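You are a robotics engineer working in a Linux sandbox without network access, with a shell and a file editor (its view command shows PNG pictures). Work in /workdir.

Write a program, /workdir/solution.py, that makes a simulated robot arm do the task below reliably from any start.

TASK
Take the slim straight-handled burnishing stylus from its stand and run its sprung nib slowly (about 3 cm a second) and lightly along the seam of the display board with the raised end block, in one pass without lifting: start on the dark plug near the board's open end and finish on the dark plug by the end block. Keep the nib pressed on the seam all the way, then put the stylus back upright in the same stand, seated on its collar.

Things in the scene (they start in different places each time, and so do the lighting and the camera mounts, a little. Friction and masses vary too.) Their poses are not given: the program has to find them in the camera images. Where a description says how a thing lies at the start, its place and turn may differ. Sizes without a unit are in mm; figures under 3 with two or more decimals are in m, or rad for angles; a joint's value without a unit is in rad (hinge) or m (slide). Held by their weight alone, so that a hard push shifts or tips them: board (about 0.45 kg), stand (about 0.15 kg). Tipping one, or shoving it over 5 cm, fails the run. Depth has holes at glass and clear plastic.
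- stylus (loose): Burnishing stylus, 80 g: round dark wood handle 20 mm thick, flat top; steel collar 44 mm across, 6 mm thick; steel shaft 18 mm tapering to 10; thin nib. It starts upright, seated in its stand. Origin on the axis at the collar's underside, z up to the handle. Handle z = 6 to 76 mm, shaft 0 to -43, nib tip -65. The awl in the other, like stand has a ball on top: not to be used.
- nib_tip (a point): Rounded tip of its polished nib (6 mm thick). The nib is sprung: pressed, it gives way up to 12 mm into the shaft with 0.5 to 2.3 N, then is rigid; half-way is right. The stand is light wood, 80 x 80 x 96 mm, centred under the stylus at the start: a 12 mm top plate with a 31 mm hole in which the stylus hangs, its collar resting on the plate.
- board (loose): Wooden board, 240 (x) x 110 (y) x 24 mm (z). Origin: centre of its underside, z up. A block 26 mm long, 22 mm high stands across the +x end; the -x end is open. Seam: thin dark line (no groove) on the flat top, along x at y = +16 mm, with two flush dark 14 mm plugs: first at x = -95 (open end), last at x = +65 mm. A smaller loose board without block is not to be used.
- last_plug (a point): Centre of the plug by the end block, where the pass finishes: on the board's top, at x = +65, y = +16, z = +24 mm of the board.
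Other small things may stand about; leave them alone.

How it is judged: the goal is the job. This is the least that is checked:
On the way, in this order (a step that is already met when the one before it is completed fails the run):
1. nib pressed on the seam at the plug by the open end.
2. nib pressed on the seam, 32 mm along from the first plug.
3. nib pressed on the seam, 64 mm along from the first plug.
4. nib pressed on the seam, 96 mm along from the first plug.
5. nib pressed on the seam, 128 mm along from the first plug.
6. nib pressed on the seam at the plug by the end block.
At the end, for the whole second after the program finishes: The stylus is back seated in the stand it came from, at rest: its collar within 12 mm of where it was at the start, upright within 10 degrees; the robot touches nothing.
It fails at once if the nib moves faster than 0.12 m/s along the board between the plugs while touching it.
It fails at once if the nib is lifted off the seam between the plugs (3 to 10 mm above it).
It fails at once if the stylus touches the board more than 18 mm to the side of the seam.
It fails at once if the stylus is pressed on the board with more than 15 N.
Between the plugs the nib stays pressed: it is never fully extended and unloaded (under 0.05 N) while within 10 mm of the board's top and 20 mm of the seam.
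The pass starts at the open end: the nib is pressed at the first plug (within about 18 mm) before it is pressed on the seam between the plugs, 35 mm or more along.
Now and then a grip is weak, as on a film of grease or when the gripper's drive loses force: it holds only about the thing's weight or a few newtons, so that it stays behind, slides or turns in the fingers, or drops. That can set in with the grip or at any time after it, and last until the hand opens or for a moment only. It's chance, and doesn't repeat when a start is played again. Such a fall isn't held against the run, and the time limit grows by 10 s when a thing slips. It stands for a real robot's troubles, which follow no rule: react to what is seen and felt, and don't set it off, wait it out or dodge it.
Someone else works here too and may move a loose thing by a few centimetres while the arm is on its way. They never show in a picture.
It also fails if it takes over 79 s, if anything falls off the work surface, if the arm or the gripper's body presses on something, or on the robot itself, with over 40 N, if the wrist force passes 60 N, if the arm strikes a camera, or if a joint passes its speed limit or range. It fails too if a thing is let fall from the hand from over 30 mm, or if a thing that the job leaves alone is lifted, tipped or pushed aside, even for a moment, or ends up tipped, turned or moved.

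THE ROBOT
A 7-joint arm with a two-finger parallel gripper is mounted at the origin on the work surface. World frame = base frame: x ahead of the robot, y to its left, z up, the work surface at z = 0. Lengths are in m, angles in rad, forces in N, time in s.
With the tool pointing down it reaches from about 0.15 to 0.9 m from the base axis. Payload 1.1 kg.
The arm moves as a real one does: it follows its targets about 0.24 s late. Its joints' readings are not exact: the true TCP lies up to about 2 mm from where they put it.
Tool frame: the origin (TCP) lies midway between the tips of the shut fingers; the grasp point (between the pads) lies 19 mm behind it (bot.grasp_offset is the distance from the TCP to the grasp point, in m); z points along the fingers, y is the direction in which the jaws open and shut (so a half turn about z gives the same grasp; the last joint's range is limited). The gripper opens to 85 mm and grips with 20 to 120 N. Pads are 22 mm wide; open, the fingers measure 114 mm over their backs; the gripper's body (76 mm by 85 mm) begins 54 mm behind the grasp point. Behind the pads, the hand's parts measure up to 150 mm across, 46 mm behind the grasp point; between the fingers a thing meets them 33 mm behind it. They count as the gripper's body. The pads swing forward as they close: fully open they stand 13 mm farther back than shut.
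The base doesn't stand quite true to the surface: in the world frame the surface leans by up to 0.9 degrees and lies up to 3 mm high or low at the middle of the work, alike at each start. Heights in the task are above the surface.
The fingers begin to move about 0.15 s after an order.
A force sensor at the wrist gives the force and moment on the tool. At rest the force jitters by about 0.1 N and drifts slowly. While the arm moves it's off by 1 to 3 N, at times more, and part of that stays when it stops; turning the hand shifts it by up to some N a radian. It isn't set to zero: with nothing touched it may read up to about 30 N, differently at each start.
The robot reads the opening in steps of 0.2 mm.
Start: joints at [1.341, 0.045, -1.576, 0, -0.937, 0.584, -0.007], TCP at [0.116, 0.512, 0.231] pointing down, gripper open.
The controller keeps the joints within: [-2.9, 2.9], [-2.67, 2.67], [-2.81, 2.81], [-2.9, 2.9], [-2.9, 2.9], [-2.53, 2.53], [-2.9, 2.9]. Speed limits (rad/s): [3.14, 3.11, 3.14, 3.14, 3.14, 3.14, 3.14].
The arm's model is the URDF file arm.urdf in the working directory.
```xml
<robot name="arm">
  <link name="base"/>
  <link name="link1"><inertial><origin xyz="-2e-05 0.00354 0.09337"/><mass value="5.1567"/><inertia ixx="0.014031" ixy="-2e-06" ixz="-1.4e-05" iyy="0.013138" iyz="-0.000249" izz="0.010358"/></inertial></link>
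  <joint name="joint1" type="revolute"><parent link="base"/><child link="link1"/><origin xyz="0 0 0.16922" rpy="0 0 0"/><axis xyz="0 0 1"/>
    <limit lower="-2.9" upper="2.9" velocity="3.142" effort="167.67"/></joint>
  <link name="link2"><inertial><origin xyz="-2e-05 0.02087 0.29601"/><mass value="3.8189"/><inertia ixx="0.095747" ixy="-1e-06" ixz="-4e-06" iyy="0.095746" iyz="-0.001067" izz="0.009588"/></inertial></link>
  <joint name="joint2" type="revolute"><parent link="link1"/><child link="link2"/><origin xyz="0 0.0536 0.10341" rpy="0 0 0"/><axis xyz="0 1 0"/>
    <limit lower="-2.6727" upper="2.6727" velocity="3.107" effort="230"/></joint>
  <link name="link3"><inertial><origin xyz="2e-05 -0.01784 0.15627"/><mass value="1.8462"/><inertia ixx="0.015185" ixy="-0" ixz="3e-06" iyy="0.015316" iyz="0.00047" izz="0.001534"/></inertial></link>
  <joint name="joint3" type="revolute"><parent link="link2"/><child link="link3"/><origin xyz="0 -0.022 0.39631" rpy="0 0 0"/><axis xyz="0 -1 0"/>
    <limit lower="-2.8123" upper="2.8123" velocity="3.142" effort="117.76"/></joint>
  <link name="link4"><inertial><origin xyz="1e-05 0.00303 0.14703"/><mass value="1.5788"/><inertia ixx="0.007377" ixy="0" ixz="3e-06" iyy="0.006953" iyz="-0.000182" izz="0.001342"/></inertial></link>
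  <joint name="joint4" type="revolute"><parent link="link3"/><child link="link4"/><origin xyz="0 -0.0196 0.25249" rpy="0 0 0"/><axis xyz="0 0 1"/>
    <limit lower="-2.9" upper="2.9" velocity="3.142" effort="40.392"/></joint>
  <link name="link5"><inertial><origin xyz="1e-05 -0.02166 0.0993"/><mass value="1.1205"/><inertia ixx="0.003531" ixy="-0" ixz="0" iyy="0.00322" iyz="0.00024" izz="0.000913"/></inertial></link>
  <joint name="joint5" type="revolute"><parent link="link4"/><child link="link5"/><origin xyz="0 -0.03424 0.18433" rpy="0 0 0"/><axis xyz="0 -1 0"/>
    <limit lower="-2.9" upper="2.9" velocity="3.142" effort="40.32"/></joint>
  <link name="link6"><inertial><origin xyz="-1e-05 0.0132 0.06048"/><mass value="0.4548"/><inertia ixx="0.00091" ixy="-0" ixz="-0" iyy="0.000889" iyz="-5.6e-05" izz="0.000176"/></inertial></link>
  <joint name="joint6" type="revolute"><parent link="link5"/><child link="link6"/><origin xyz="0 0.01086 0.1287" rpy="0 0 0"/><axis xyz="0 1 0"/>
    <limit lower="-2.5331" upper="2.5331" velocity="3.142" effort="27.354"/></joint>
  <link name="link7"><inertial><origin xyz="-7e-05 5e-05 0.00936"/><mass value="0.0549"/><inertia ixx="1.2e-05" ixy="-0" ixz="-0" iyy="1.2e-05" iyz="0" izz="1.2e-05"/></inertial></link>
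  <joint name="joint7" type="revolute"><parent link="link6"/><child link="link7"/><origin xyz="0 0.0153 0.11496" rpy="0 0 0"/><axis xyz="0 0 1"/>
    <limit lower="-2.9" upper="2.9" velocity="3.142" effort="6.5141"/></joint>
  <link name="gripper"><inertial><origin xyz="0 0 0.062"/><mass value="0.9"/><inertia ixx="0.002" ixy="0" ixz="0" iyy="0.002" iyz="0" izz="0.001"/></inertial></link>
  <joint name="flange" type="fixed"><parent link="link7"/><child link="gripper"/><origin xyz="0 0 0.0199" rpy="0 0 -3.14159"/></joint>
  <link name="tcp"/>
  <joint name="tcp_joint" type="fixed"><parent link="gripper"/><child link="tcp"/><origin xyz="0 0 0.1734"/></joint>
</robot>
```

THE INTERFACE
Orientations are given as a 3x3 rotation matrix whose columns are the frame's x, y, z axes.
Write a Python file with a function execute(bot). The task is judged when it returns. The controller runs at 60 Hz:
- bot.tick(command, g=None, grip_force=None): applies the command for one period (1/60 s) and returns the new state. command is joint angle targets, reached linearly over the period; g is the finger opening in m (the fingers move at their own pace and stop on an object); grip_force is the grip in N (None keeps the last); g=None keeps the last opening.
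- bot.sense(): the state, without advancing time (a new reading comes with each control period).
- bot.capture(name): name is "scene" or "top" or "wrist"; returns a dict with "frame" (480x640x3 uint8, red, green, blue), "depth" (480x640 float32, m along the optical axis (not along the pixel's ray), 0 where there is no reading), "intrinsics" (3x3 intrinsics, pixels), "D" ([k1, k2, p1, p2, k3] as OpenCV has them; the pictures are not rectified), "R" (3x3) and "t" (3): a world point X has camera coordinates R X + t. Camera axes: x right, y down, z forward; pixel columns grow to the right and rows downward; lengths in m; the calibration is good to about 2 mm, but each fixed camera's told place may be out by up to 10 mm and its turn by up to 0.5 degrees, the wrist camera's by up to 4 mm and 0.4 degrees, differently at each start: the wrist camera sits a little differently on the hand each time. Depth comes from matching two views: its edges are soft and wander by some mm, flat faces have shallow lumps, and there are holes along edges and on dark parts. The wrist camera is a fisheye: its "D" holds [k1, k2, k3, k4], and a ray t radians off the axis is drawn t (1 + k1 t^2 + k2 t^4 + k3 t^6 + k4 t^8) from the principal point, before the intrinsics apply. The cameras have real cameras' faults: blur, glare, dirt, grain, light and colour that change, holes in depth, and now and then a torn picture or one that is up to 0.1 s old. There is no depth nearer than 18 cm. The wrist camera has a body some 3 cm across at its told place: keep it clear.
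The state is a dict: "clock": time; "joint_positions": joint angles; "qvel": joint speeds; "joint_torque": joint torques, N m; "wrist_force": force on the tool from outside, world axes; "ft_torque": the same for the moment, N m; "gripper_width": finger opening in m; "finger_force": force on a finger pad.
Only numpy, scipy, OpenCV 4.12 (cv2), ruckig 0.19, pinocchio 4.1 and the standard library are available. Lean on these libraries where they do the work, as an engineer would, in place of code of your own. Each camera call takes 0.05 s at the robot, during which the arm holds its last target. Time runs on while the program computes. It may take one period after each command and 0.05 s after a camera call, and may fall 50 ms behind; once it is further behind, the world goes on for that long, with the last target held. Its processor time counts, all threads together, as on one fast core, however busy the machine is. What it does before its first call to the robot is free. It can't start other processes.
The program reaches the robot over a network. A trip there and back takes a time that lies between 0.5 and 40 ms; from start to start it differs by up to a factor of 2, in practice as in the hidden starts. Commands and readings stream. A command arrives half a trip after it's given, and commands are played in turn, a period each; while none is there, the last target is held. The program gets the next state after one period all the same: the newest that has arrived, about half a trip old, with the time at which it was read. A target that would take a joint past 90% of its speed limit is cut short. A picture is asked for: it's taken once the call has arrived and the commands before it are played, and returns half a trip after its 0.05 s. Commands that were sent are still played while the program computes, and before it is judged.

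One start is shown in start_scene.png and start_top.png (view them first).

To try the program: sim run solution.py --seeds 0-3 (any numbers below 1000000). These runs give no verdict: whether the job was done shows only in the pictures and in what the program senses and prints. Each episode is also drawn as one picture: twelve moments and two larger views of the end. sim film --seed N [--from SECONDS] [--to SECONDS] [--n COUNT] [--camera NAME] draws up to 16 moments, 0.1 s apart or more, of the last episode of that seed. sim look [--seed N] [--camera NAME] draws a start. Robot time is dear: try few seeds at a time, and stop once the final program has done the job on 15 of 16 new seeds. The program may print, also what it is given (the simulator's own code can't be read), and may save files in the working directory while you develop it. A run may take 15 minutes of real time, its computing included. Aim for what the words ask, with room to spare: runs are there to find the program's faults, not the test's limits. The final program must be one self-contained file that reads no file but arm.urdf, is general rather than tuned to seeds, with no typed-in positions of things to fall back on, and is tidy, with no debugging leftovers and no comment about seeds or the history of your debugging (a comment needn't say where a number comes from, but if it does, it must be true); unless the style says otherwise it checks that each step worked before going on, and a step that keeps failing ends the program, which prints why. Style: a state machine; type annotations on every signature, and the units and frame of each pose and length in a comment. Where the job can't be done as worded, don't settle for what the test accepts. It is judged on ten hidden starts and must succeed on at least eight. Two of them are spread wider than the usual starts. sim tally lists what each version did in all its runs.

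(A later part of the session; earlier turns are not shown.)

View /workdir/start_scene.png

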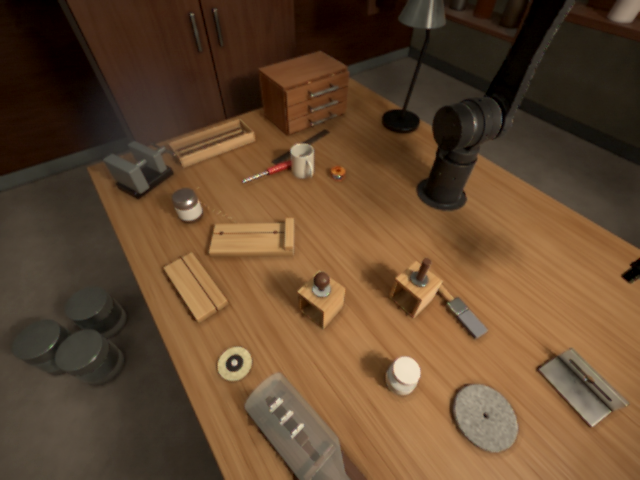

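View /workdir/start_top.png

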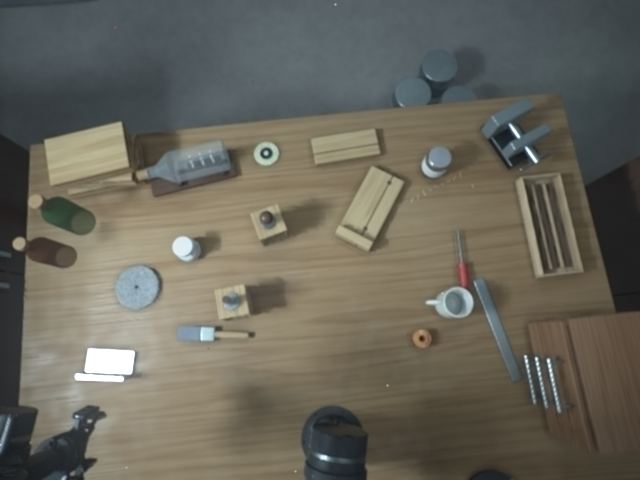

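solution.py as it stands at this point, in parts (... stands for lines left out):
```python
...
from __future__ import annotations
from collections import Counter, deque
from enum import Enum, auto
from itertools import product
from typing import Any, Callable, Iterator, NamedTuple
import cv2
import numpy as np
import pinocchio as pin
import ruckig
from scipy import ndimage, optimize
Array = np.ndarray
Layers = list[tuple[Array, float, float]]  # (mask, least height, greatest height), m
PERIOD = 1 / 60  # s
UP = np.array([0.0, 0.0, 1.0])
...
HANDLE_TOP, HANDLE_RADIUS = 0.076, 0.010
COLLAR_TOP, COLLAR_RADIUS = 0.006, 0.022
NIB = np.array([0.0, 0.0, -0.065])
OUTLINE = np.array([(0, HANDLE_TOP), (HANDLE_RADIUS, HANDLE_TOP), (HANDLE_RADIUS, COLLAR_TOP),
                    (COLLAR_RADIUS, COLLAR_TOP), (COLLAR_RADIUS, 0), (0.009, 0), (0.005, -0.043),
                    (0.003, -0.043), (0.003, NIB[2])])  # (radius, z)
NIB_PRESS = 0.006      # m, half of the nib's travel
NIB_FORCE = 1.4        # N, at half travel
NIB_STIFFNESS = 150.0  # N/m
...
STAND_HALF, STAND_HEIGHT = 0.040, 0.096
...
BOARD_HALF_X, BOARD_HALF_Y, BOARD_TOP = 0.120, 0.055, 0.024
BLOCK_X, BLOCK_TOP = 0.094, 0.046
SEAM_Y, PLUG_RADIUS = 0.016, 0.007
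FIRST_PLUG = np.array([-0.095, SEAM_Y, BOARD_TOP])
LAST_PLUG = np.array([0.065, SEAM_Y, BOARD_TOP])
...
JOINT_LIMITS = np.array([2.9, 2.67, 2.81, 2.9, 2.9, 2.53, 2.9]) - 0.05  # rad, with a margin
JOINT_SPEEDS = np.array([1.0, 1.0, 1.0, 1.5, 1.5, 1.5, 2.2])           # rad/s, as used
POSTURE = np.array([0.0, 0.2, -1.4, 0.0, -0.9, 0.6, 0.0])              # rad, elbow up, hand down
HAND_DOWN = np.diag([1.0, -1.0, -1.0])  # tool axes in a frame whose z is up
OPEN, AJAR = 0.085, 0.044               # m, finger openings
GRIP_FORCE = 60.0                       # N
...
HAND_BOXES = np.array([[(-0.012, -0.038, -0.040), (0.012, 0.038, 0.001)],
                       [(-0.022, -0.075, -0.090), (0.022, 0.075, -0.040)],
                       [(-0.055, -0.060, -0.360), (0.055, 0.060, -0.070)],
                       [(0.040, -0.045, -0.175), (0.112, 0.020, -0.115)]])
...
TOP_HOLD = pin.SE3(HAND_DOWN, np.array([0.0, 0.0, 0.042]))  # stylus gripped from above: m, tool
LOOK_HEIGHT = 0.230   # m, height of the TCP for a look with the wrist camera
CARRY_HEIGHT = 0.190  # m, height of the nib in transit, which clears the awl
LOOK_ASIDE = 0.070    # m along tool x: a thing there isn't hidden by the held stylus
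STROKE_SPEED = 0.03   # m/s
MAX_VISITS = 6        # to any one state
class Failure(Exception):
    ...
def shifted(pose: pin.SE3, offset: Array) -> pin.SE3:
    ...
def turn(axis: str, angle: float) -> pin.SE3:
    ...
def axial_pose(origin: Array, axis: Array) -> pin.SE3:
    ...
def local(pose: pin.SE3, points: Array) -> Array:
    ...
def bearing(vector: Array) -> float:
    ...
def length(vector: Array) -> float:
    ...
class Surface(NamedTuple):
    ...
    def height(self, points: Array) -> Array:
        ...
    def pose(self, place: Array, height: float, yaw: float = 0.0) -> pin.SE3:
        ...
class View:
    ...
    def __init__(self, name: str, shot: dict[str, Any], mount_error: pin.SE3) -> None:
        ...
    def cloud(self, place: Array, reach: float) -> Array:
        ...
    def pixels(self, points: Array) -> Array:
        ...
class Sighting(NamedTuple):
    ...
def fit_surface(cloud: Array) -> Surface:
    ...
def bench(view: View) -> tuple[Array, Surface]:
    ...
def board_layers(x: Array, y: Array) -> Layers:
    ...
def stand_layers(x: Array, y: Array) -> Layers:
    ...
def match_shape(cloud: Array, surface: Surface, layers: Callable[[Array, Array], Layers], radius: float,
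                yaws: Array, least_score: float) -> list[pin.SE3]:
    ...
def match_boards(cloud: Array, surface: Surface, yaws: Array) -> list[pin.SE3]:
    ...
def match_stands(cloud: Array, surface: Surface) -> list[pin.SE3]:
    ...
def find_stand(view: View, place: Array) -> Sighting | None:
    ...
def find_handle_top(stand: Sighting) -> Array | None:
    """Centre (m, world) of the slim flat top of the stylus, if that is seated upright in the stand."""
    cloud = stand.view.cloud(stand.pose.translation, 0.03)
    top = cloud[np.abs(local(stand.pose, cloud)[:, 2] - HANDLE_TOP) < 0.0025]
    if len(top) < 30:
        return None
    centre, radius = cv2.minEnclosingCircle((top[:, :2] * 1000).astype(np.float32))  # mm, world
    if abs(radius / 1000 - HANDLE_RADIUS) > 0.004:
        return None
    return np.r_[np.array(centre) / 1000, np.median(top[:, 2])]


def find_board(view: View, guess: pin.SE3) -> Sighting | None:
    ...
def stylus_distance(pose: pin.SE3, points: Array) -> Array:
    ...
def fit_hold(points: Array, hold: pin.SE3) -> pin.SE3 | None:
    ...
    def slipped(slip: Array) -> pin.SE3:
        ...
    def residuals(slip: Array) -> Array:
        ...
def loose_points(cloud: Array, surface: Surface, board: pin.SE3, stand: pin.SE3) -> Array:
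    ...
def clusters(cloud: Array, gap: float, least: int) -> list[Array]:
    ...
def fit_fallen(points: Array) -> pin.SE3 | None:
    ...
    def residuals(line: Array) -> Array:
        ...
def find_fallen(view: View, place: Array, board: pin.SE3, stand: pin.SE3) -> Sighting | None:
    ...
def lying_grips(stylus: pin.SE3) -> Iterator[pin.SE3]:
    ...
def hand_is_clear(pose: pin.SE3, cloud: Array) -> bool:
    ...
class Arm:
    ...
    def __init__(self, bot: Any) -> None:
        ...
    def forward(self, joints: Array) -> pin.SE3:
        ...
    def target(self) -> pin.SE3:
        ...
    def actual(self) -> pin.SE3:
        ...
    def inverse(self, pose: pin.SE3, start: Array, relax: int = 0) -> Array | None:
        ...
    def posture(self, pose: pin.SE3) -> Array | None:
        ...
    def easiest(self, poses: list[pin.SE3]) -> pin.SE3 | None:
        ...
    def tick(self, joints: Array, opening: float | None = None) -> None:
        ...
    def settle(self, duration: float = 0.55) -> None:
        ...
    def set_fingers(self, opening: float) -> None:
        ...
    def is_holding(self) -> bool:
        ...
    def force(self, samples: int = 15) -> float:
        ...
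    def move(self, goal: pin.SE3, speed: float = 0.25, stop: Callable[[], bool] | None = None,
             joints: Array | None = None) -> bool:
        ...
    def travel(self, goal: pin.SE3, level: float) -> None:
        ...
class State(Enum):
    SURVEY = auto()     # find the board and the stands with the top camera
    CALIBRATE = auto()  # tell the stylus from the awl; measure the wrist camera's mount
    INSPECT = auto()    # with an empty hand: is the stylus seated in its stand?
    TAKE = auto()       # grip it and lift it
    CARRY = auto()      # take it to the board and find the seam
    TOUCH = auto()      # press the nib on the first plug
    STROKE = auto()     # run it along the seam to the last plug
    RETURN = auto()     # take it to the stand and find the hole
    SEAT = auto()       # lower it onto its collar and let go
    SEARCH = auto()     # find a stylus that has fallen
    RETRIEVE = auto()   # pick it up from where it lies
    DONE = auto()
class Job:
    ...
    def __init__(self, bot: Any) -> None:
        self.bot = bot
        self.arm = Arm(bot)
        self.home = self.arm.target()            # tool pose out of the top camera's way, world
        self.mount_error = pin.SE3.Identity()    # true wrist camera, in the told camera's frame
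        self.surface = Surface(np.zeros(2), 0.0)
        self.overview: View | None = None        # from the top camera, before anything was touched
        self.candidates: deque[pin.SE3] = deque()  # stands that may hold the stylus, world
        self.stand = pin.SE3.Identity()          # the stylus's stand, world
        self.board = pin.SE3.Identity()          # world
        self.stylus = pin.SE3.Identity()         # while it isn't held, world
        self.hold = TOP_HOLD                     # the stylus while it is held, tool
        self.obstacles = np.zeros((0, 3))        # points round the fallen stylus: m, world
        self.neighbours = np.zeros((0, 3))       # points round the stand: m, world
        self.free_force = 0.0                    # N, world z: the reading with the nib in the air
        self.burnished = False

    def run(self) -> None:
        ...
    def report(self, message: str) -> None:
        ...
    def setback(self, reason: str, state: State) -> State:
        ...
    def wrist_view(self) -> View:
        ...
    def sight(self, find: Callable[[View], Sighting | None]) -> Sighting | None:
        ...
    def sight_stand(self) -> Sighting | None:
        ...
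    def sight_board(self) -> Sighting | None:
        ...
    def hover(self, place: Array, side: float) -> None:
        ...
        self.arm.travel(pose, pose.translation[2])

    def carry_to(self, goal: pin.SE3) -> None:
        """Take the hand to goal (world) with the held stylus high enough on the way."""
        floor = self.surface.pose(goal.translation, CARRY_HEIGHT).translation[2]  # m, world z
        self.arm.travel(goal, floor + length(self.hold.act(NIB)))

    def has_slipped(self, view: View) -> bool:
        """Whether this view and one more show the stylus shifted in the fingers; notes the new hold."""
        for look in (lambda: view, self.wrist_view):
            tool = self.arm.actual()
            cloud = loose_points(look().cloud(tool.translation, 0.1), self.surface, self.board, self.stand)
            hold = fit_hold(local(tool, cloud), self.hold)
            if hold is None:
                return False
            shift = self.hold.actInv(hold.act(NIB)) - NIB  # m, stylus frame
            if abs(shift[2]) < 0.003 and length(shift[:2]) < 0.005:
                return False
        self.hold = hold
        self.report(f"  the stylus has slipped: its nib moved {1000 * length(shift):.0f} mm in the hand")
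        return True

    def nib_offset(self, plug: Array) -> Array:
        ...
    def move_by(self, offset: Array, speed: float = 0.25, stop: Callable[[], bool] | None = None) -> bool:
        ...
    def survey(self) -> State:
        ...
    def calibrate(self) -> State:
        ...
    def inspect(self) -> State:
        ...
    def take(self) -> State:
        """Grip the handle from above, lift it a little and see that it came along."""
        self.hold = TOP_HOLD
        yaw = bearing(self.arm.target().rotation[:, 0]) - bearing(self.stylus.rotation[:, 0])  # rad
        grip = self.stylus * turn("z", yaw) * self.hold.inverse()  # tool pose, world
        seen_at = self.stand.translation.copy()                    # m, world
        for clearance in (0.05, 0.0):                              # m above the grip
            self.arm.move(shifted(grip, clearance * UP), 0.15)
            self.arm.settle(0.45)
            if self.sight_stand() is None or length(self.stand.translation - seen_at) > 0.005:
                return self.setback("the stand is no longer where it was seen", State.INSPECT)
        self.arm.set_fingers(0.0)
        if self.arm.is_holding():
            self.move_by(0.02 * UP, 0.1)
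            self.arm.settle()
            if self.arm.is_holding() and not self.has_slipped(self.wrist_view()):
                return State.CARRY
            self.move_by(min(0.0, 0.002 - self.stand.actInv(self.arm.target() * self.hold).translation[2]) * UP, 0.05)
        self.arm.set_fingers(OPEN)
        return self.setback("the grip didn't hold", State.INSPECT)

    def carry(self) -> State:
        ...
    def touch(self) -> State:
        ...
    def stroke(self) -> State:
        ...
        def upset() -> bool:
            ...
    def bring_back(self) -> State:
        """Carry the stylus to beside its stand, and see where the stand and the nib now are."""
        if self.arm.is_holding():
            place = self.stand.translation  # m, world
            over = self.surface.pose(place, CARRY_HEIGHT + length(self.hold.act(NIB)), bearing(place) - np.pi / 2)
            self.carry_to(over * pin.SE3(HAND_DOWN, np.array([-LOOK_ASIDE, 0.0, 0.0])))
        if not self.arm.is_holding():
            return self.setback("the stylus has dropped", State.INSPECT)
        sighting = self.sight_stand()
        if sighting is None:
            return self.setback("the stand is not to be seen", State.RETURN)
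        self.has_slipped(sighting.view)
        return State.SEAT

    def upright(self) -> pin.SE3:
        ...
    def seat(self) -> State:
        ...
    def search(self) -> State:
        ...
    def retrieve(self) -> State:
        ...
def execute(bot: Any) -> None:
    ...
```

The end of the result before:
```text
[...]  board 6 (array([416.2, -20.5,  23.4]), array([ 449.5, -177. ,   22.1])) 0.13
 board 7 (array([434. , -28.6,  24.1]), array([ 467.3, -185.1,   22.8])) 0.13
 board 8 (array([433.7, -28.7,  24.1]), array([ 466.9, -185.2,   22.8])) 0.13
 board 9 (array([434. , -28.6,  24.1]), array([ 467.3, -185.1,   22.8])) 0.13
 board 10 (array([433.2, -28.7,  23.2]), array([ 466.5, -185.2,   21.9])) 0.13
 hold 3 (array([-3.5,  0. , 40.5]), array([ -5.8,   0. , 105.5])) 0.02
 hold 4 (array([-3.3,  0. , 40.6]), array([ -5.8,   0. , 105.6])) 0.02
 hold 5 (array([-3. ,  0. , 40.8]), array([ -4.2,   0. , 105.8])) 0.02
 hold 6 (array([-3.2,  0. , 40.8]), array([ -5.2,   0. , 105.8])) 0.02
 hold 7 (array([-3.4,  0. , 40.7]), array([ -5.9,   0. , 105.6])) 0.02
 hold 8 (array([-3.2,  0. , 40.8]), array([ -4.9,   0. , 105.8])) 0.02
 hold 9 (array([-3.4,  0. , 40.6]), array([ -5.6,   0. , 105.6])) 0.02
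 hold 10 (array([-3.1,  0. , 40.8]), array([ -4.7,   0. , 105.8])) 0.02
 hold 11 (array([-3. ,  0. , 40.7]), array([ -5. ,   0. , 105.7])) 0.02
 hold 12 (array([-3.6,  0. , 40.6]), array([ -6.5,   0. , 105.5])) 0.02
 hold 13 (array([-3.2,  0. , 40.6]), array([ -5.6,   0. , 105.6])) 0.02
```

```bash
cd /workdir; cat > dev/t2.py <<'E'
exec(open('dev/t1.py').read().split('for f in')[0])
for f in sorted(glob.glob('data/p1*')):
    log,caps,marks=pickle.load(open(f,'rb'))
    v=View('top',caps[0][2],I);cl,su=bench(v);bs=match_boards(cl,su,np.radians(np.arange(0,360,6)));st=match_stands(cl,su)
    bulks=[int((np.abs(local(s,cl)-.065*UP)<.03).all(1).sum()) for s in st]
    s=st[np.argmin(bulks)];W=[c for c in caps if c[0]=='wrist'];print(f)
    def top(g,band):
        P=g.view.points[g.view.valid];L=local(g.pose,P);return P[(np.abs(L-[0,0,HANDLE_TOP])<[.02,.02,band]).all(1)]
    for name,est in dict(plate=lambda g:g.pose.translation,cur=find_handle_top,m25=lambda g:top(g,.0025).mean(0),m12=lambda g:top(g,.0012).mean(0),m08=lambda g:top(g,.0008).mean(0)).items():
        tops=[]
        for k in (1,3):
            v=View('wrist',W[k][2],I);g=find_stand(v,s.translation);tops.append(axial_pose(est(g),g.pose.rotation[:,2]))
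        C=pin.SE3.Interpolate(*tops,.5)*tops[1].inverse();E=v.pose.actInv(C*v.pose)
        G=[find_board(View('wrist',W[k][2],E),bs[0]) for k in (4,6)]
        T=a.forward(log[W[4][1]-1][0]);print(name,T.rotation.T@(G[0].pose.translation-G[1].pose.translation)*500)
E
OMP_NUM_THREADS=1 python3 dev/t2.py
```

```text
data/p1_11118.pkl
plate [-0.6 -0.1  0. ]
cur [-1.2 -0.3  0. ]
m25 [-1.5  0.1  0. ]
m12 [-1.2  0.1  0. ]
m08 [-1.   0.2  0. ]
data/p1_13552.pkl
plate [-0.8 -0.5 -0. ]
cur [-1.8  0.1 -0. ]
m25 [-1.8  0.1 -0. ]
m12 [-1.3  0.  -0. ]
m08 [-1.3  0.  -0. ]
data/p1_32213.pkl
plate [ 0.1  0.7 -0. ]
cur [-1.6  0.2 -0. ]
m25 [-1.3  0.1 -0. ]
m12 [-1.2  0.3 -0. ]
m08 [-1.2  0.3 -0. ]
```

```bash
cd /workdir; python3 - <<'E'
s=open('solution.py').read()
def rep(a,b):
    global s
    assert s.count(a)==1,a
    s=s.replace(a,b)
rep('''    return np.r_[np.array(centre) / 1000, np.median(top[:, 2])]
''','''    centre = np.r_[np.array(centre) / 1000, np.median(top[:, 2])]
    away = (centre - stand.view.pose.translation) * (1, 1, 0)
    return centre + 0.0015 * away / length(away)  # the soft depth edge trims the side far from the camera
''')
rep('''        for look in (lambda: view, self.wrist_view):
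            tool = self.arm.actual()
            cloud = loose_points(look().cloud(tool.translation, 0.1), self.surface, self.board, self.stand)
            hold = fit_hold(local(tool, cloud), self.hold)
''','''        for look in (lambda: view, self.wrist_view):
            hold = self.seen_hold(look())
''')
rep('''    def has_slipped(''','''    def seen_hold(self, view: View) -> pin.SE3 | None:
        """Pose (tool) in which a wrist view shows the held stylus, if its collar is in depth range."""
        tool = self.arm.actual()
        cloud = loose_points(view.cloud(tool.translation, 0.1), self.surface, self.board, self.stand)
        hold = fit_hold(local(tool, cloud), self.hold)
        return None if hold is None else hold * self.hold_error.inverse()

    def has_slipped(''')
rep('''        self.obstacles = np''','''        self.hold_error = pin.SE3.Identity()     # the held stylus as fitted, in its true frame
        self.obstacles = np''')
rep('''        if self.arm.is_holding():
            self.move_by(0.02 * UP, 0.1)
''','''        if self.arm.is_holding():
            # While it is still seated its pose is known, which shows the error of the fit.
            seen = self.seen_hold(self.wrist_view())
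            if seen is not None and length(seen.act(NIB) - self.hold.act(NIB)) < 0.008:
                self.hold_error = self.hold.actInv(seen) * self.hold_error
            self.move_by(0.02 * UP, 0.1)
''')
open('solution.py','w').write(s)
E
cat > dev/mk.sh <<'E'
#!/bin/bash
# solution + recorder (+ optional extra test code) -> dev/rec.py
cd /workdir; { cat solution.py; sed -n '/^class Rec/,$p' dev/base.py; cat <<'P'
_ex=execute
def execute(bot):
    bot=Rec(bot)
    try: _ex(bot)
    finally: bot.save('r')
P
[ -n "$1" ] && cat $1; } > dev/rec.py; true
E
chmod +x dev/mk.sh; bash dev/mk.sh; df -h . | tail -1; time sim run dev/rec.py --seeds 2-7
```

```text
/dev/vda        252G  2.2G   79G   3% /
seed 2: ran (44.76 s, 2.37 s of it while the program computed)
  peaks (forces smoothed over 0.04 s; joint_speed as a share of its limit): {'wrist_N': 6.79, 'joint_speed': 0.67}; upsets: ['board was moved 19 mm at 17.3 s']
  printed:
      0.0 s  SURVEY
      0.0 s  CALIBRATE
      6.6 s  INSPECT
      7.5 s  TAKE
     12.1 s  CARRY
     15.6 s  TOUCH
     17.9 s    the board has moved
     17.9 s  TOUCH
     23.8 s    the nib presses with 1.58 N
     24.5 s  STROKE
     30.7 s    the nib is 0.1 mm from the last plug's centre, with 1.22 N
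     31.7 s  RETURN
     34.8 s  SEAT
     42.0 s  INSPECT
     43.2 s  DONE: the seam is burnished and the stylus is seated in its stand
    data/r_32213.pkl
seed 3: ran (41.73 s, 2.27 s of it while the program computed)
  peaks (forces smoothed over 0.04 s; joint_speed as a share of its limit): {'wrist_N': 7.95, 'joint_speed': 0.67}; upsets: ['board was moved 25 mm at 14.4 s']
  printed:
      0.0 s  SURVEY
      0.0 s  CALIBRATE
      6.2 s  INSPECT
      7.1 s  TAKE
     11.5 s  CARRY
     15.1 s  TOUCH
     20.9 s    the nib presses with 1.47 N
     21.6 s  STROKE
     27.8 s    the nib is 0.7 mm from the last plug's centre, with 1.40 N
     28.8 s  RETURN
     31.8 s  SEAT
     38.9 s  INSPECT
     40.2 s  DONE: the seam is burnished and the stylus is seated in its stand
    data/r_16884.pkl
seed 4: ran (41.89 s, 2.21 s of it while the program computed)
  peaks (forces smoothed over 0.04 s; joint_speed as a share of its limit): {'wrist_N': 4.23, 'joint_speed': 0.67}
  printed:
      0.0 s  SURVEY
      0.0 s  CALIBRATE
      6.2 s  INSPECT
      7.1 s  TAKE
     11.7 s  CARRY
     15.2 s  TOUCH
     21.1 s    the nib presses with 1.40 N
     21.7 s  STROKE
     27.9 s    the nib is 1.7 mm from the last plug's centre, with 1.25 N
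     28.9 s  RETURN
     31.9 s  SEAT
     39.1 s  INSPECT
     40.4 s  DONE: the seam is burnished and the stylus is seated in its stand
    data/r_52311.pkl
seed 5: ran (41.41 s, 2.17 s of it while the program computed)
  peaks (forces smoothed over 0.04 s; joint_speed as a share of its limit): {'wrist_N': 6.71, 'joint_speed': 0.67}
  printed:
      0.0 s  SURVEY
      0.0 s  CALIBRATE
      6.2 s  INSPECT
      7.1 s  TAKE
     11.7 s  CARRY
     14.9 s  TOUCH
     20.9 s    the nib presses with 1.39 N
     21.4 s  STROKE
     27.6 s    the nib is 1.1 mm from the last plug's centre, with 1.34 N
     28.6 s  RETURN
     31.5 s  SEAT
     38.6 s  INSPECT
     39.9 s  DONE: the seam is burnished and the stylus is seated in its stand
    data/r_17777.pkl
seed 6: ran (41.14 s, 2.17 s of it while the program computed)
  peaks (forces smoothed over 0.04 s; joint_speed as a share of its limit): {'wrist_N': 7.07, 'joint_speed': 0.67}
  printed:
      0.0 s  SURVEY
      0.0 s  CALIBRATE
      5.7 s  INSPECT
      6.6 s  TAKE
     11.1 s  CARRY
     14.5 s  TOUCH
     20.4 s    the nib presses with 1.62 N
     21.1 s  STROKE
     27.3 s    the nib is 1.7 mm from the last plug's centre, with 1.41 N
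     28.3 s  RETURN
     31.2 s  SEAT
     38.4 s  INSPECT
     39.7 s  DONE: the seam is burnished and the stylus is seated in its stand
    data/r_36671.pkl
seed 7: ran (41.49 s, 2.18 s of it while the program computed)
  peaks (forces smoothed over 0.04 s; joint_speed as a share of its limit): {'wrist_N': 8.98, 'joint_speed': 0.67}
  printed:
      0.0 s  SURVEY
      0.0 s  CALIBRATE
      6.0 s  INSPECT
      6.9 s  TAKE
     11.4 s  CARRY
     14.7 s  TOUCH
     20.7 s    the nib presses with 1.34 N
     21.3 s  STROKE
     27.5 s    the nib is 1.2 mm from the last plug's centre, with 1.19 N
     28.5 s  RETURN
     31.5 s  SEAT
     38.7 s  INSPECT
     40.0 s  DONE: the seam is burnished and the stylus is seated in its stand
    data/r_63500.pkl
seed 2 drawn, picture: /workdir/pics/film_14_2.png
seed 3 drawn, picture: /workdir/pics/film_14_3.png
seed 4 drawn, picture: /workdir/pics/film_14_4.png
seed 5 drawn, picture: /workdir/pics/film_14_5.png
seed 6 drawn, picture: /workdir/pics/film_14_6.png
seed 7 drawn, picture: /workdir/pics/film_14_7.png
6 run

real	1m50.805s
user	0m0.022s
sys	0m0.004s
```

View /workdir/pics/film_14_2.png

```bash
cd /workdir; sim run dev/rec.py --seeds 8-15 | grep -vE ' s  [A-Z]+$|drawn|printed'
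```

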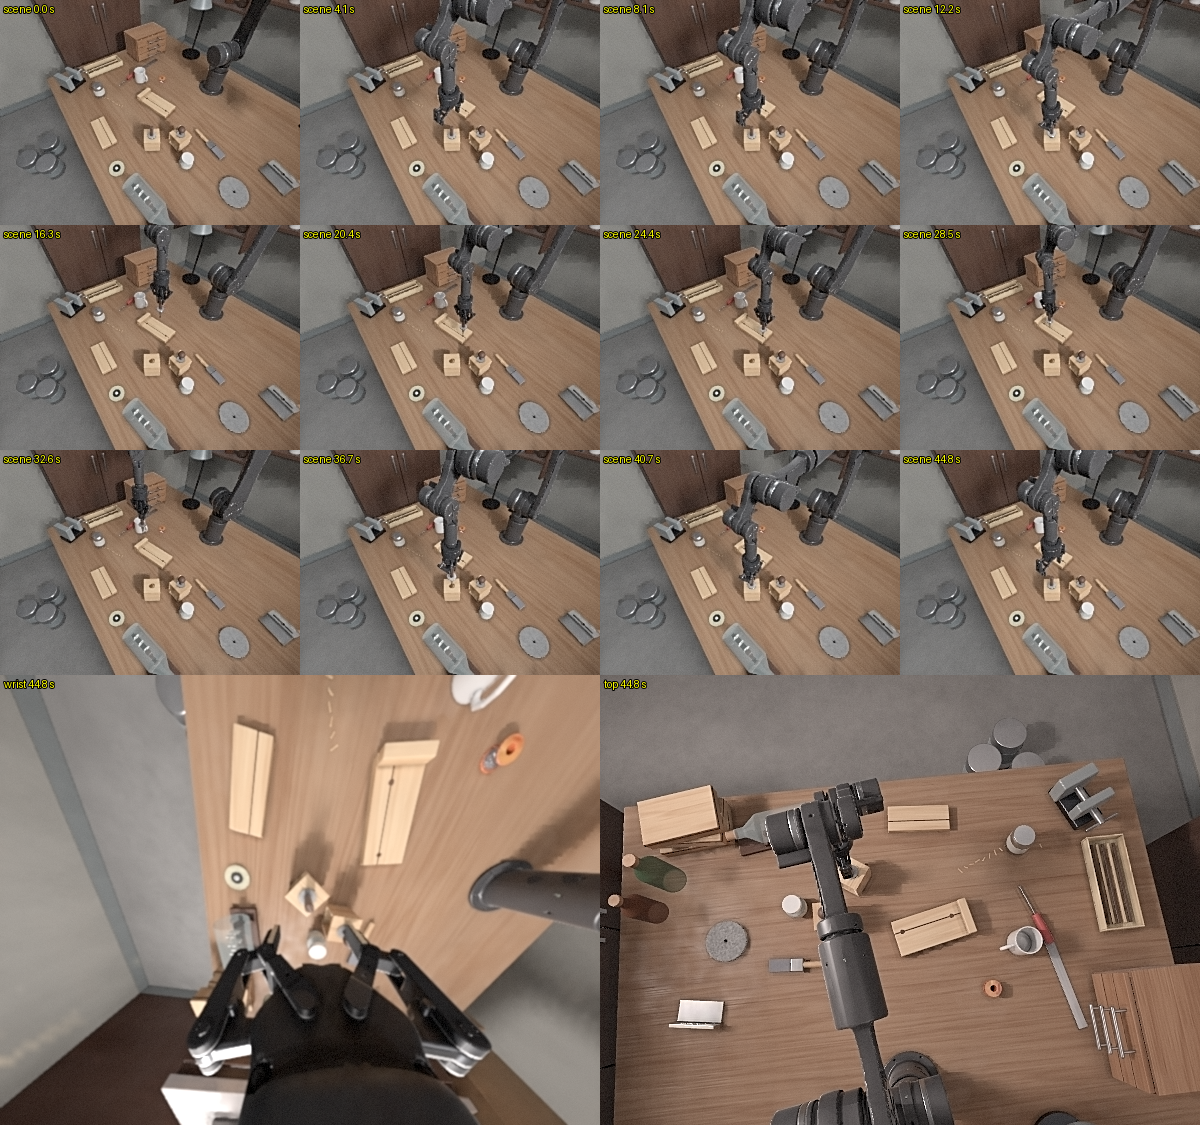

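```text
seed 8: ran (43.09 s, 2.36 s of it while the program computed)
  peaks (forces smoothed over 0.04 s; joint_speed as a share of its limit): {'wrist_N': 5.72, 'joint_speed': 0.67}; upsets: ['board was moved 16 mm at 16.5 s']
     17.0 s    the board has moved
     22.8 s    the nib presses with 1.39 N
     29.5 s    the nib is 1.2 mm from the last plug's centre, with 1.37 N
     41.6 s  DONE: the seam is burnished and the stylus is seated in its stand
    data/r_53997.pkl
seed 9: ran (43.75 s, 2.46 s of it while the program computed)
  peaks (forces smoothed over 0.04 s; joint_speed as a share of its limit): {'wrist_N': 5.46, 'joint_speed': 0.67}; upsets: ['board was moved 22 mm at 16.7 s']
     17.2 s    the board has moved
     23.0 s    the nib presses with 1.39 N
     29.8 s    the nib is 0.3 mm from the last plug's centre, with 1.38 N
     42.2 s  DONE: the seam is burnished and the stylus is seated in its stand
    data/r_6464.pkl
seed 10: ran (41.75 s, 2.13 s of it while the program computed)
  peaks (forces smoothed over 0.04 s; joint_speed as a share of its limit): {'wrist_N': 5.11, 'joint_speed': 0.67}
     21.0 s    the nib presses with 1.50 N
     27.8 s    the nib is 1.1 mm from the last plug's centre, with 1.31 N
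     40.2 s  DONE: the seam is burnished and the stylus is seated in its stand
    data/r_41857.pkl
seed 11: ran (42.04 s, 2.23 s of it while the program computed)
  peaks (forces smoothed over 0.04 s; joint_speed as a share of its limit): {'wrist_N': 6.8, 'joint_speed': 0.67}
     20.8 s    the nib presses with 1.39 N
     27.5 s    the nib is 0.4 mm from the last plug's centre, with 1.33 N
     40.4 s  DONE: the seam is burnished and the stylus is seated in its stand
    data/r_39833.pkl
seed 12: ran (41.96 s, 2.14 s of it while the program computed)
  peaks (forces smoothed over 0.04 s; joint_speed as a share of its limit): {'wrist_N': 7.21, 'joint_speed': 0.67}
     21.0 s    the nib presses with 1.32 N
     27.9 s    the nib is 0.7 mm from the last plug's centre, with 1.18 N
     40.4 s  DONE: the seam is burnished and the stylus is seated in its stand
    data/r_23767.pkl
seed 13: ran (41.94 s, 2.15 s of it while the program computed)
  peaks (forces smoothed over 0.04 s; joint_speed as a share of its limit): {'wrist_N': 9.49, 'joint_speed': 0.69}; upsets: ['board was moved 32 mm at 14.6 s']
     21.0 s    the nib presses with 1.42 N
     27.8 s    the nib is 0.5 mm from the last plug's centre, with 1.27 N
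     40.4 s  DONE: the seam is burnished and the stylus is seated in its stand
    data/r_4001.pkl
seed 14: ran (41.84 s, 2.23 s of it while the program computed)
  peaks (forces smoothed over 0.04 s; joint_speed as a share of its limit): {'wrist_N': 5.67, 'joint_speed': 0.67}
     20.8 s    the nib presses with 1.51 N
     27.7 s    the nib is 1.2 mm from the last plug's centre, with 1.32 N
     40.3 s  DONE: the seam is burnished and the stylus is seated in its stand
    data/r_33593.pkl
seed 15: ran (41.71 s, 2.17 s of it while the program computed)
  peaks (forces smoothed over 0.04 s; joint_speed as a share of its limit): {'wrist_N': 10.06, 'joint_speed': 0.67}
     20.6 s    the nib presses with 1.25 N
     27.5 s    the nib is 1.0 mm from the last plug's centre, with 1.28 N
     40.2 s  DONE: the seam is burnished and the stylus is seated in its stand
    data/r_9539.pkl
8 run
```

```bash
cd /workdir; cat > dev/f_drop.py <<'E'
_carry=Job.carry
def carry(self):
    if not hasattr(self,'faulted'):
        self.faulted=True
        rng=np.random.default_rng(int(self.stand.translation[0]*200))
        u=rng.uniform(.4,1.0);p=(1-u)*self.stand.translation+u*self.board.translation
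        L=self.board.actInv(p);on=abs(L[0])<.13 and abs(L[1])<.065
        h=(.05 if L[0]>.085 else .028) if on else .005
        self.carry_to(pin.SE3(self.arm.target().rotation,self.surface.pose(p,h+.11).translation))
        self.arm.set_fingers(OPEN);self.move_by(.13*UP);self.arm.set_fingers(0.);self.report('  TEST dropped at %s'%p)
    return _carry(self)
Job.carry=carry
E
bash dev/mk.sh dev/f_drop.py; sim run dev/rec.py --seeds 4-7
```

```text
seed 4: stopped at 79.00 s: out of time (79.0 s, 2.88 s of it while the program computed)
  peaks (forces smoothed over 0.04 s; joint_speed as a share of its limit): {'wrist_N': 9.83, 'joint_speed': 0.67}
  printed:
    Traceback (most recent call last):
      File "/workdir/dev/rec.py", line 949, in execute
        try: _ex(bot)
             ~~~^^^^^
      File "/workdir/dev/rec.py", line 931, in execute
        job.run()
        ~~~~~~~^^
      File "/workdir/dev/rec.py", line 604, in run
        state = steps[state]()
      File "/workdir/dev/rec.py", line 725, in inspect
        self.hover(self.stand.translation, -np.pi / 2)
        ~~~~~~~~~~^^^^^^^^^^^^^^^^^^^^^^^^^^^^^^^^^^^^
      File "/workdir/dev/rec.py", line 651, in hover
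        self.arm.travel(pose, pose.translation[2])
        ~~~~~~~~~~~~~~~^^^^^^^^^^^^^^^^^^^^^^^^^^^
      File "/workdir/dev/rec.py", line 542, in travel
        self.move(shifted(here, (level - here.translation[2]) * UP))
        ~~~~~~~~~^^^^^^^^^^^^^^^^^^^^^^^^^^^^^^^^^^^^^^^^^^^^^^^^^^^
      File "/workdir/dev/rec.py", line 532, in move
        self.tick(command)
        ~~~~~~~~~^^^^^^^^^
      File "/workdir/dev/rec.py", line 481, in tick
        self.state = self.bot.tick(joints, g=opening, grip_force=GRIP_FORCE)
                     ~~~~~~~~~~~~~^^^^^^^^^^^^^^^^^^^^^^^^^^^^^^^^^^^^^^^^^^
      File "/workdir/dev/rec.py", line 938, in tick
        r=s.b.tick(q,*a,**k);s.log.append((np.array(q),r));return r
    Over: ended
    
    During handling of the above exception, another exception occurred:
    
    Traceback (most recent call last):
      File "/workdir/dev/rec.py", line 950, in execute
        finally: bot.save('r')
                 ~~~~~~~~^^^^^
      File "/workdir/dev/rec.py", line 945, in save
        pickle.dump((s.log,s.caps,s.marks),open(name,'wb'))
        ~~~~~~~~~~~^^^^^^^^^^^^^^^^^^^^^^^^^^^^^^^^^^^^^^^^
    OSError: [Errno 27] File too large
      0.0 s  SURVEY
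      0.0 s  CALIBRATE
      6.2 s  INSPECT
      7.1 s  TAKE
     11.7 s  CARRY
     17.8 s    TEST dropped at [ 0.50077407 -0.05012557  0.01313189]
     20.6 s    the stylus has dropped
     20.6 s  INSPECT
     22.9 s    the stylus is not in its stand
     22.9 s  SEARCH
     28.7 s  RETRIEVE
     38.6 s  SEAT
     44.1 s  INSPECT
     46.5 s  TAKE
     51.0 s  CARRY
     54.5 s  TOUCH
     60.5 s    the nib presses with 1.41 N
     61.1 s  STROKE
     67.3 s    the nib is 1.5 mm from the last plug's centre, with 1.24 N
     68.3 s  RETURN
     71.3 s  SEAT
     78.5 s  INSPECT
    data/r_52311.pkl
seed 5: stopped at 77.34 s: the program stopped with an error, or used up its computing time (77.34 s, 2.84 s of it while the program computed)
  peaks (forces smoothed over 0.04 s; joint_speed as a share of its limit): {'wrist_N': 7.55, 'joint_speed': 0.67}
  printed:
    Traceback (most recent call last):
      File "/workdir/dev/rec.py", line 950, in execute
        finally: bot.save('r')
                 ~~~~~~~~^^^^^
      File "/workdir/dev/rec.py", line 945, in save
        pickle.dump((s.log,s.caps,s.marks),open(name,'wb'))
        ~~~~~~~~~~~^^^^^^^^^^^^^^^^^^^^^^^^^^^^^^^^^^^^^^^^
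    OSError: [Errno 27] File too large
      0.0 s  SURVEY
      0.0 s  CALIBRATE
      6.2 s  INSPECT
      7.1 s  TAKE
     11.6 s  CARRY
     17.8 s    TEST dropped at [ 5.45587129e-01 -1.18677658e-01 -1.08672651e-04]
     19.9 s    the stylus has dropped
     19.9 s  INSPECT
     22.0 s    the stylus is not in its stand
     22.0 s  SEARCH
     27.8 s  RETRIEVE
     36.0 s  SEAT
     42.4 s  INSPECT
     44.4 s  TAKE
     48.9 s  CARRY
     52.2 s  TOUCH
     58.1 s    the nib presses with 1.42 N
     58.7 s  STROKE
     64.9 s    the nib is 1.3 mm from the last plug's centre, with 1.42 N
     65.9 s  RETURN
     68.8 s  SEAT
     75.9 s  INSPECT
     77.2 s  DONE: the seam is burnished and the stylus is seated in its stand
    data/r_17777.pkl
seed 6: stopped at 79.00 s: out of time (79.0 s, 2.84 s of it while the program computed)
  peaks (forces smoothed over 0.04 s; joint_speed as a share of its limit): {'wrist_N': 9.91, 'joint_speed': 0.67}
  printed:
    Traceback (most recent call last):
      File "/workdir/dev/rec.py", line 949, in execute
        try: _ex(bot)
             ~~~^^^^^
      File "/workdir/dev/rec.py", line 931, in execute
        job.run()
        ~~~~~~~^^
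      File "/workdir/dev/rec.py", line 604, in run
        state = steps[state]()
      File "/workdir/dev/rec.py", line 871, in seat
        self.move_by(-0.05 * self.arm.target().rotation[:, 2])
        ~~~~~~~~~~~~^^^^^^^^^^^^^^^^^^^^^^^^^^^^^^^^^^^^^^^^^^
      File "/workdir/dev/rec.py", line 684, in move_by
        return self.arm.move(shifted(self.arm.target(), offset), speed, stop)
               ~~~~~~~~~~~~~^^^^^^^^^^^^^^^^^^^^^^^^^^^^^^^^^^^^^^^^^^^^^^^^^
      File "/workdir/dev/rec.py", line 532, in move
        self.tick(command)
        ~~~~~~~~~^^^^^^^^^
      File "/workdir/dev/rec.py", line 481, in tick
        self.state = self.bot.tick(joints, g=opening, grip_force=GRIP_FORCE)
                     ~~~~~~~~~~~~~^^^^^^^^^^^^^^^^^^^^^^^^^^^^^^^^^^^^^^^^^^
      File "/workdir/dev/rec.py", line 938, in tick
        r=s.b.tick(q,*a,**k);s.log.append((np.array(q),r));return r
    Over: ended
    
    During handling of the above exception, another exception occurred:
    
    Traceback (most recent call last):
      File "/workdir/dev/rec.py", line 950, in execute
        finally: bot.save('r')
                 ~~~~~~~~^^^^^
      File "/workdir/dev/rec.py", line 945, in save
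        pickle.dump((s.log,s.caps,s.marks),open(name,'wb'))
        ~~~~~~~~~~~^^^^^^^^^^^^^^^^^^^^^^^^^^^^^^^^^^^^^^^^
    OSError: [Errno 27] File too large
      0.0 s  SURVEY
      0.0 s  CALIBRATE
      5.7 s  INSPECT
      6.6 s  TAKE
     11.1 s  CARRY
     17.2 s    TEST dropped at [0.42394231 0.03225225 0.04241205]
     19.8 s    the stylus has dropped
     19.8 s  INSPECT
     22.0 s    the stylus is not in its stand
     22.0 s  SEARCH
     27.1 s  RETRIEVE
     38.5 s  SEAT
     45.1 s  INSPECT
     47.5 s  TAKE
     52.0 s  CARRY
     55.4 s  TOUCH
     61.2 s    the nib presses with 1.51 N
     61.9 s  STROKE
     68.1 s    the nib is 1.7 mm from the last plug's centre, with 1.56 N
     69.1 s  RETURN
     72.0 s  SEAT
    data/r_36671.pkl
seed 7: stopped at 77.13 s: the program stopped with an error, or used up its computing time (77.13 s, 2.94 s of it while the program computed)
  peaks (forces smoothed over 0.04 s; joint_speed as a share of its limit): {'wrist_N': 11.39, 'joint_speed': 0.67}
  printed:
    Traceback (most recent call last):
      File "/workdir/dev/rec.py", line 950, in execute
        finally: bot.save('r')
                 ~~~~~~~~^^^^^
      File "/workdir/dev/rec.py", line 945, in save
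        pickle.dump((s.log,s.caps,s.marks),open(name,'wb'))
        ~~~~~~~~~~~^^^^^^^^^^^^^^^^^^^^^^^^^^^^^^^^^^^^^^^^
    OSError: [Errno 27] File too large
      0.0 s  SURVEY
      0.0 s  CALIBRATE
      6.0 s  INSPECT
      7.0 s  TAKE
     11.5 s  CARRY
     17.7 s    TEST dropped at [ 0.6352199  -0.09322228  0.0074093 ]
     20.2 s    the stylus has dropped
     20.2 s  INSPECT
     22.2 s    the stylus is not in its stand
     22.2 s  SEARCH
     28.0 s  RETRIEVE
     36.4 s  SEAT
     42.0 s  INSPECT
     44.1 s  TAKE
     48.6 s  CARRY
     51.9 s  TOUCH
     57.8 s    the nib presses with 1.37 N
     58.3 s  STROKE
     64.5 s    the nib is 1.2 mm from the last plug's centre, with 1.22 N
     65.5 s  RETURN
     68.5 s  SEAT
     75.7 s  INSPECT
     77.0 s  DONE: the seam is burnished and the stylus is seated in its stand
    data/r_63500.pkl
seed 4 drawn, picture: /workdir/pics/film_26_4.png
seed 5 drawn, picture: /workdir/pics/film_26_5.png
seed 6 drawn, picture: /workdir/pics/film_26_6.png
seed 7 drawn, picture: /workdir/pics/film_26_7.png
4 run
```

```bash
cd /workdir; sim film --seed 6 --from 28 --to 48 --n 16; wc -l solution.py; ls -la data | head -30
```

```text
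picture: /workdir/pics/part_0_6.png
933 solution.py
total 1100104
drwxr-xr-x 2 agent agent     4096 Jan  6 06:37 .
drwxr-xr-x 5 agent agent     4096 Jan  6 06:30 ..
-rw-r--r-- 1 agent agent 12905797 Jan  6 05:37 g0.pkl
-rw-r--r-- 1 agent agent 19808579 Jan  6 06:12 p1_11118.pkl
-rw-r--r-- 1 agent agent 19807076 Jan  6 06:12 p1_13552.pkl
-rw-r--r-- 1 agent agent 19795052 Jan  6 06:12 p1_32213.pkl
-rw-r--r-- 1 agent agent 39875096 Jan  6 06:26 p2_11118.pkl
-rw-r--r-- 1 agent agent 39869084 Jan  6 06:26 p2_13552.pkl
-rw-r--r-- 1 agent agent 39869585 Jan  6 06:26 p2_16884.pkl
-rw-r--r-- 1 agent agent 39878603 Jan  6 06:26 p2_32213.pkl
-rw-r--r-- 1 agent agent 61314430 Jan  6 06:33 r_16884.pkl
-rw-r--r-- 1 agent agent 67108864 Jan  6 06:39 r_17777.pkl
-rw-r--r-- 1 agent agent 61317436 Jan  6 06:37 r_23767.pkl
-rw-r--r-- 1 agent agent 65691826 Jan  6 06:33 r_32213.pkl
-rw-r--r-- 1 agent agent 61313428 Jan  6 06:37 r_33593.pkl
-rw-r--r-- 1 agent agent 67108864 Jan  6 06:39 r_36671.pkl
-rw-r--r-- 1 agent agent 61318939 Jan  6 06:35 r_39833.pkl
-rw-r--r-- 1 agent agent 61318438 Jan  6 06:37 r_4001.pkl
-rw-r--r-- 1 agent agent 61310923 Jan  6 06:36 r_41857.pkl
-rw-r--r-- 1 agent agent 67108864 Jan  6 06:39 r_52311.pkl
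-rw-r--r-- 1 agent agent 65644732 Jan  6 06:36 r_53997.pkl
-rw-r--r-- 1 agent agent 67108864 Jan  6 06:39 r_63500.pkl
-rw-r--r-- 1 agent agent 65668279 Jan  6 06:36 r_6464.pkl
-rw-r--r-- 1 agent agent 61315933 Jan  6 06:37 r_9539.pkl
```

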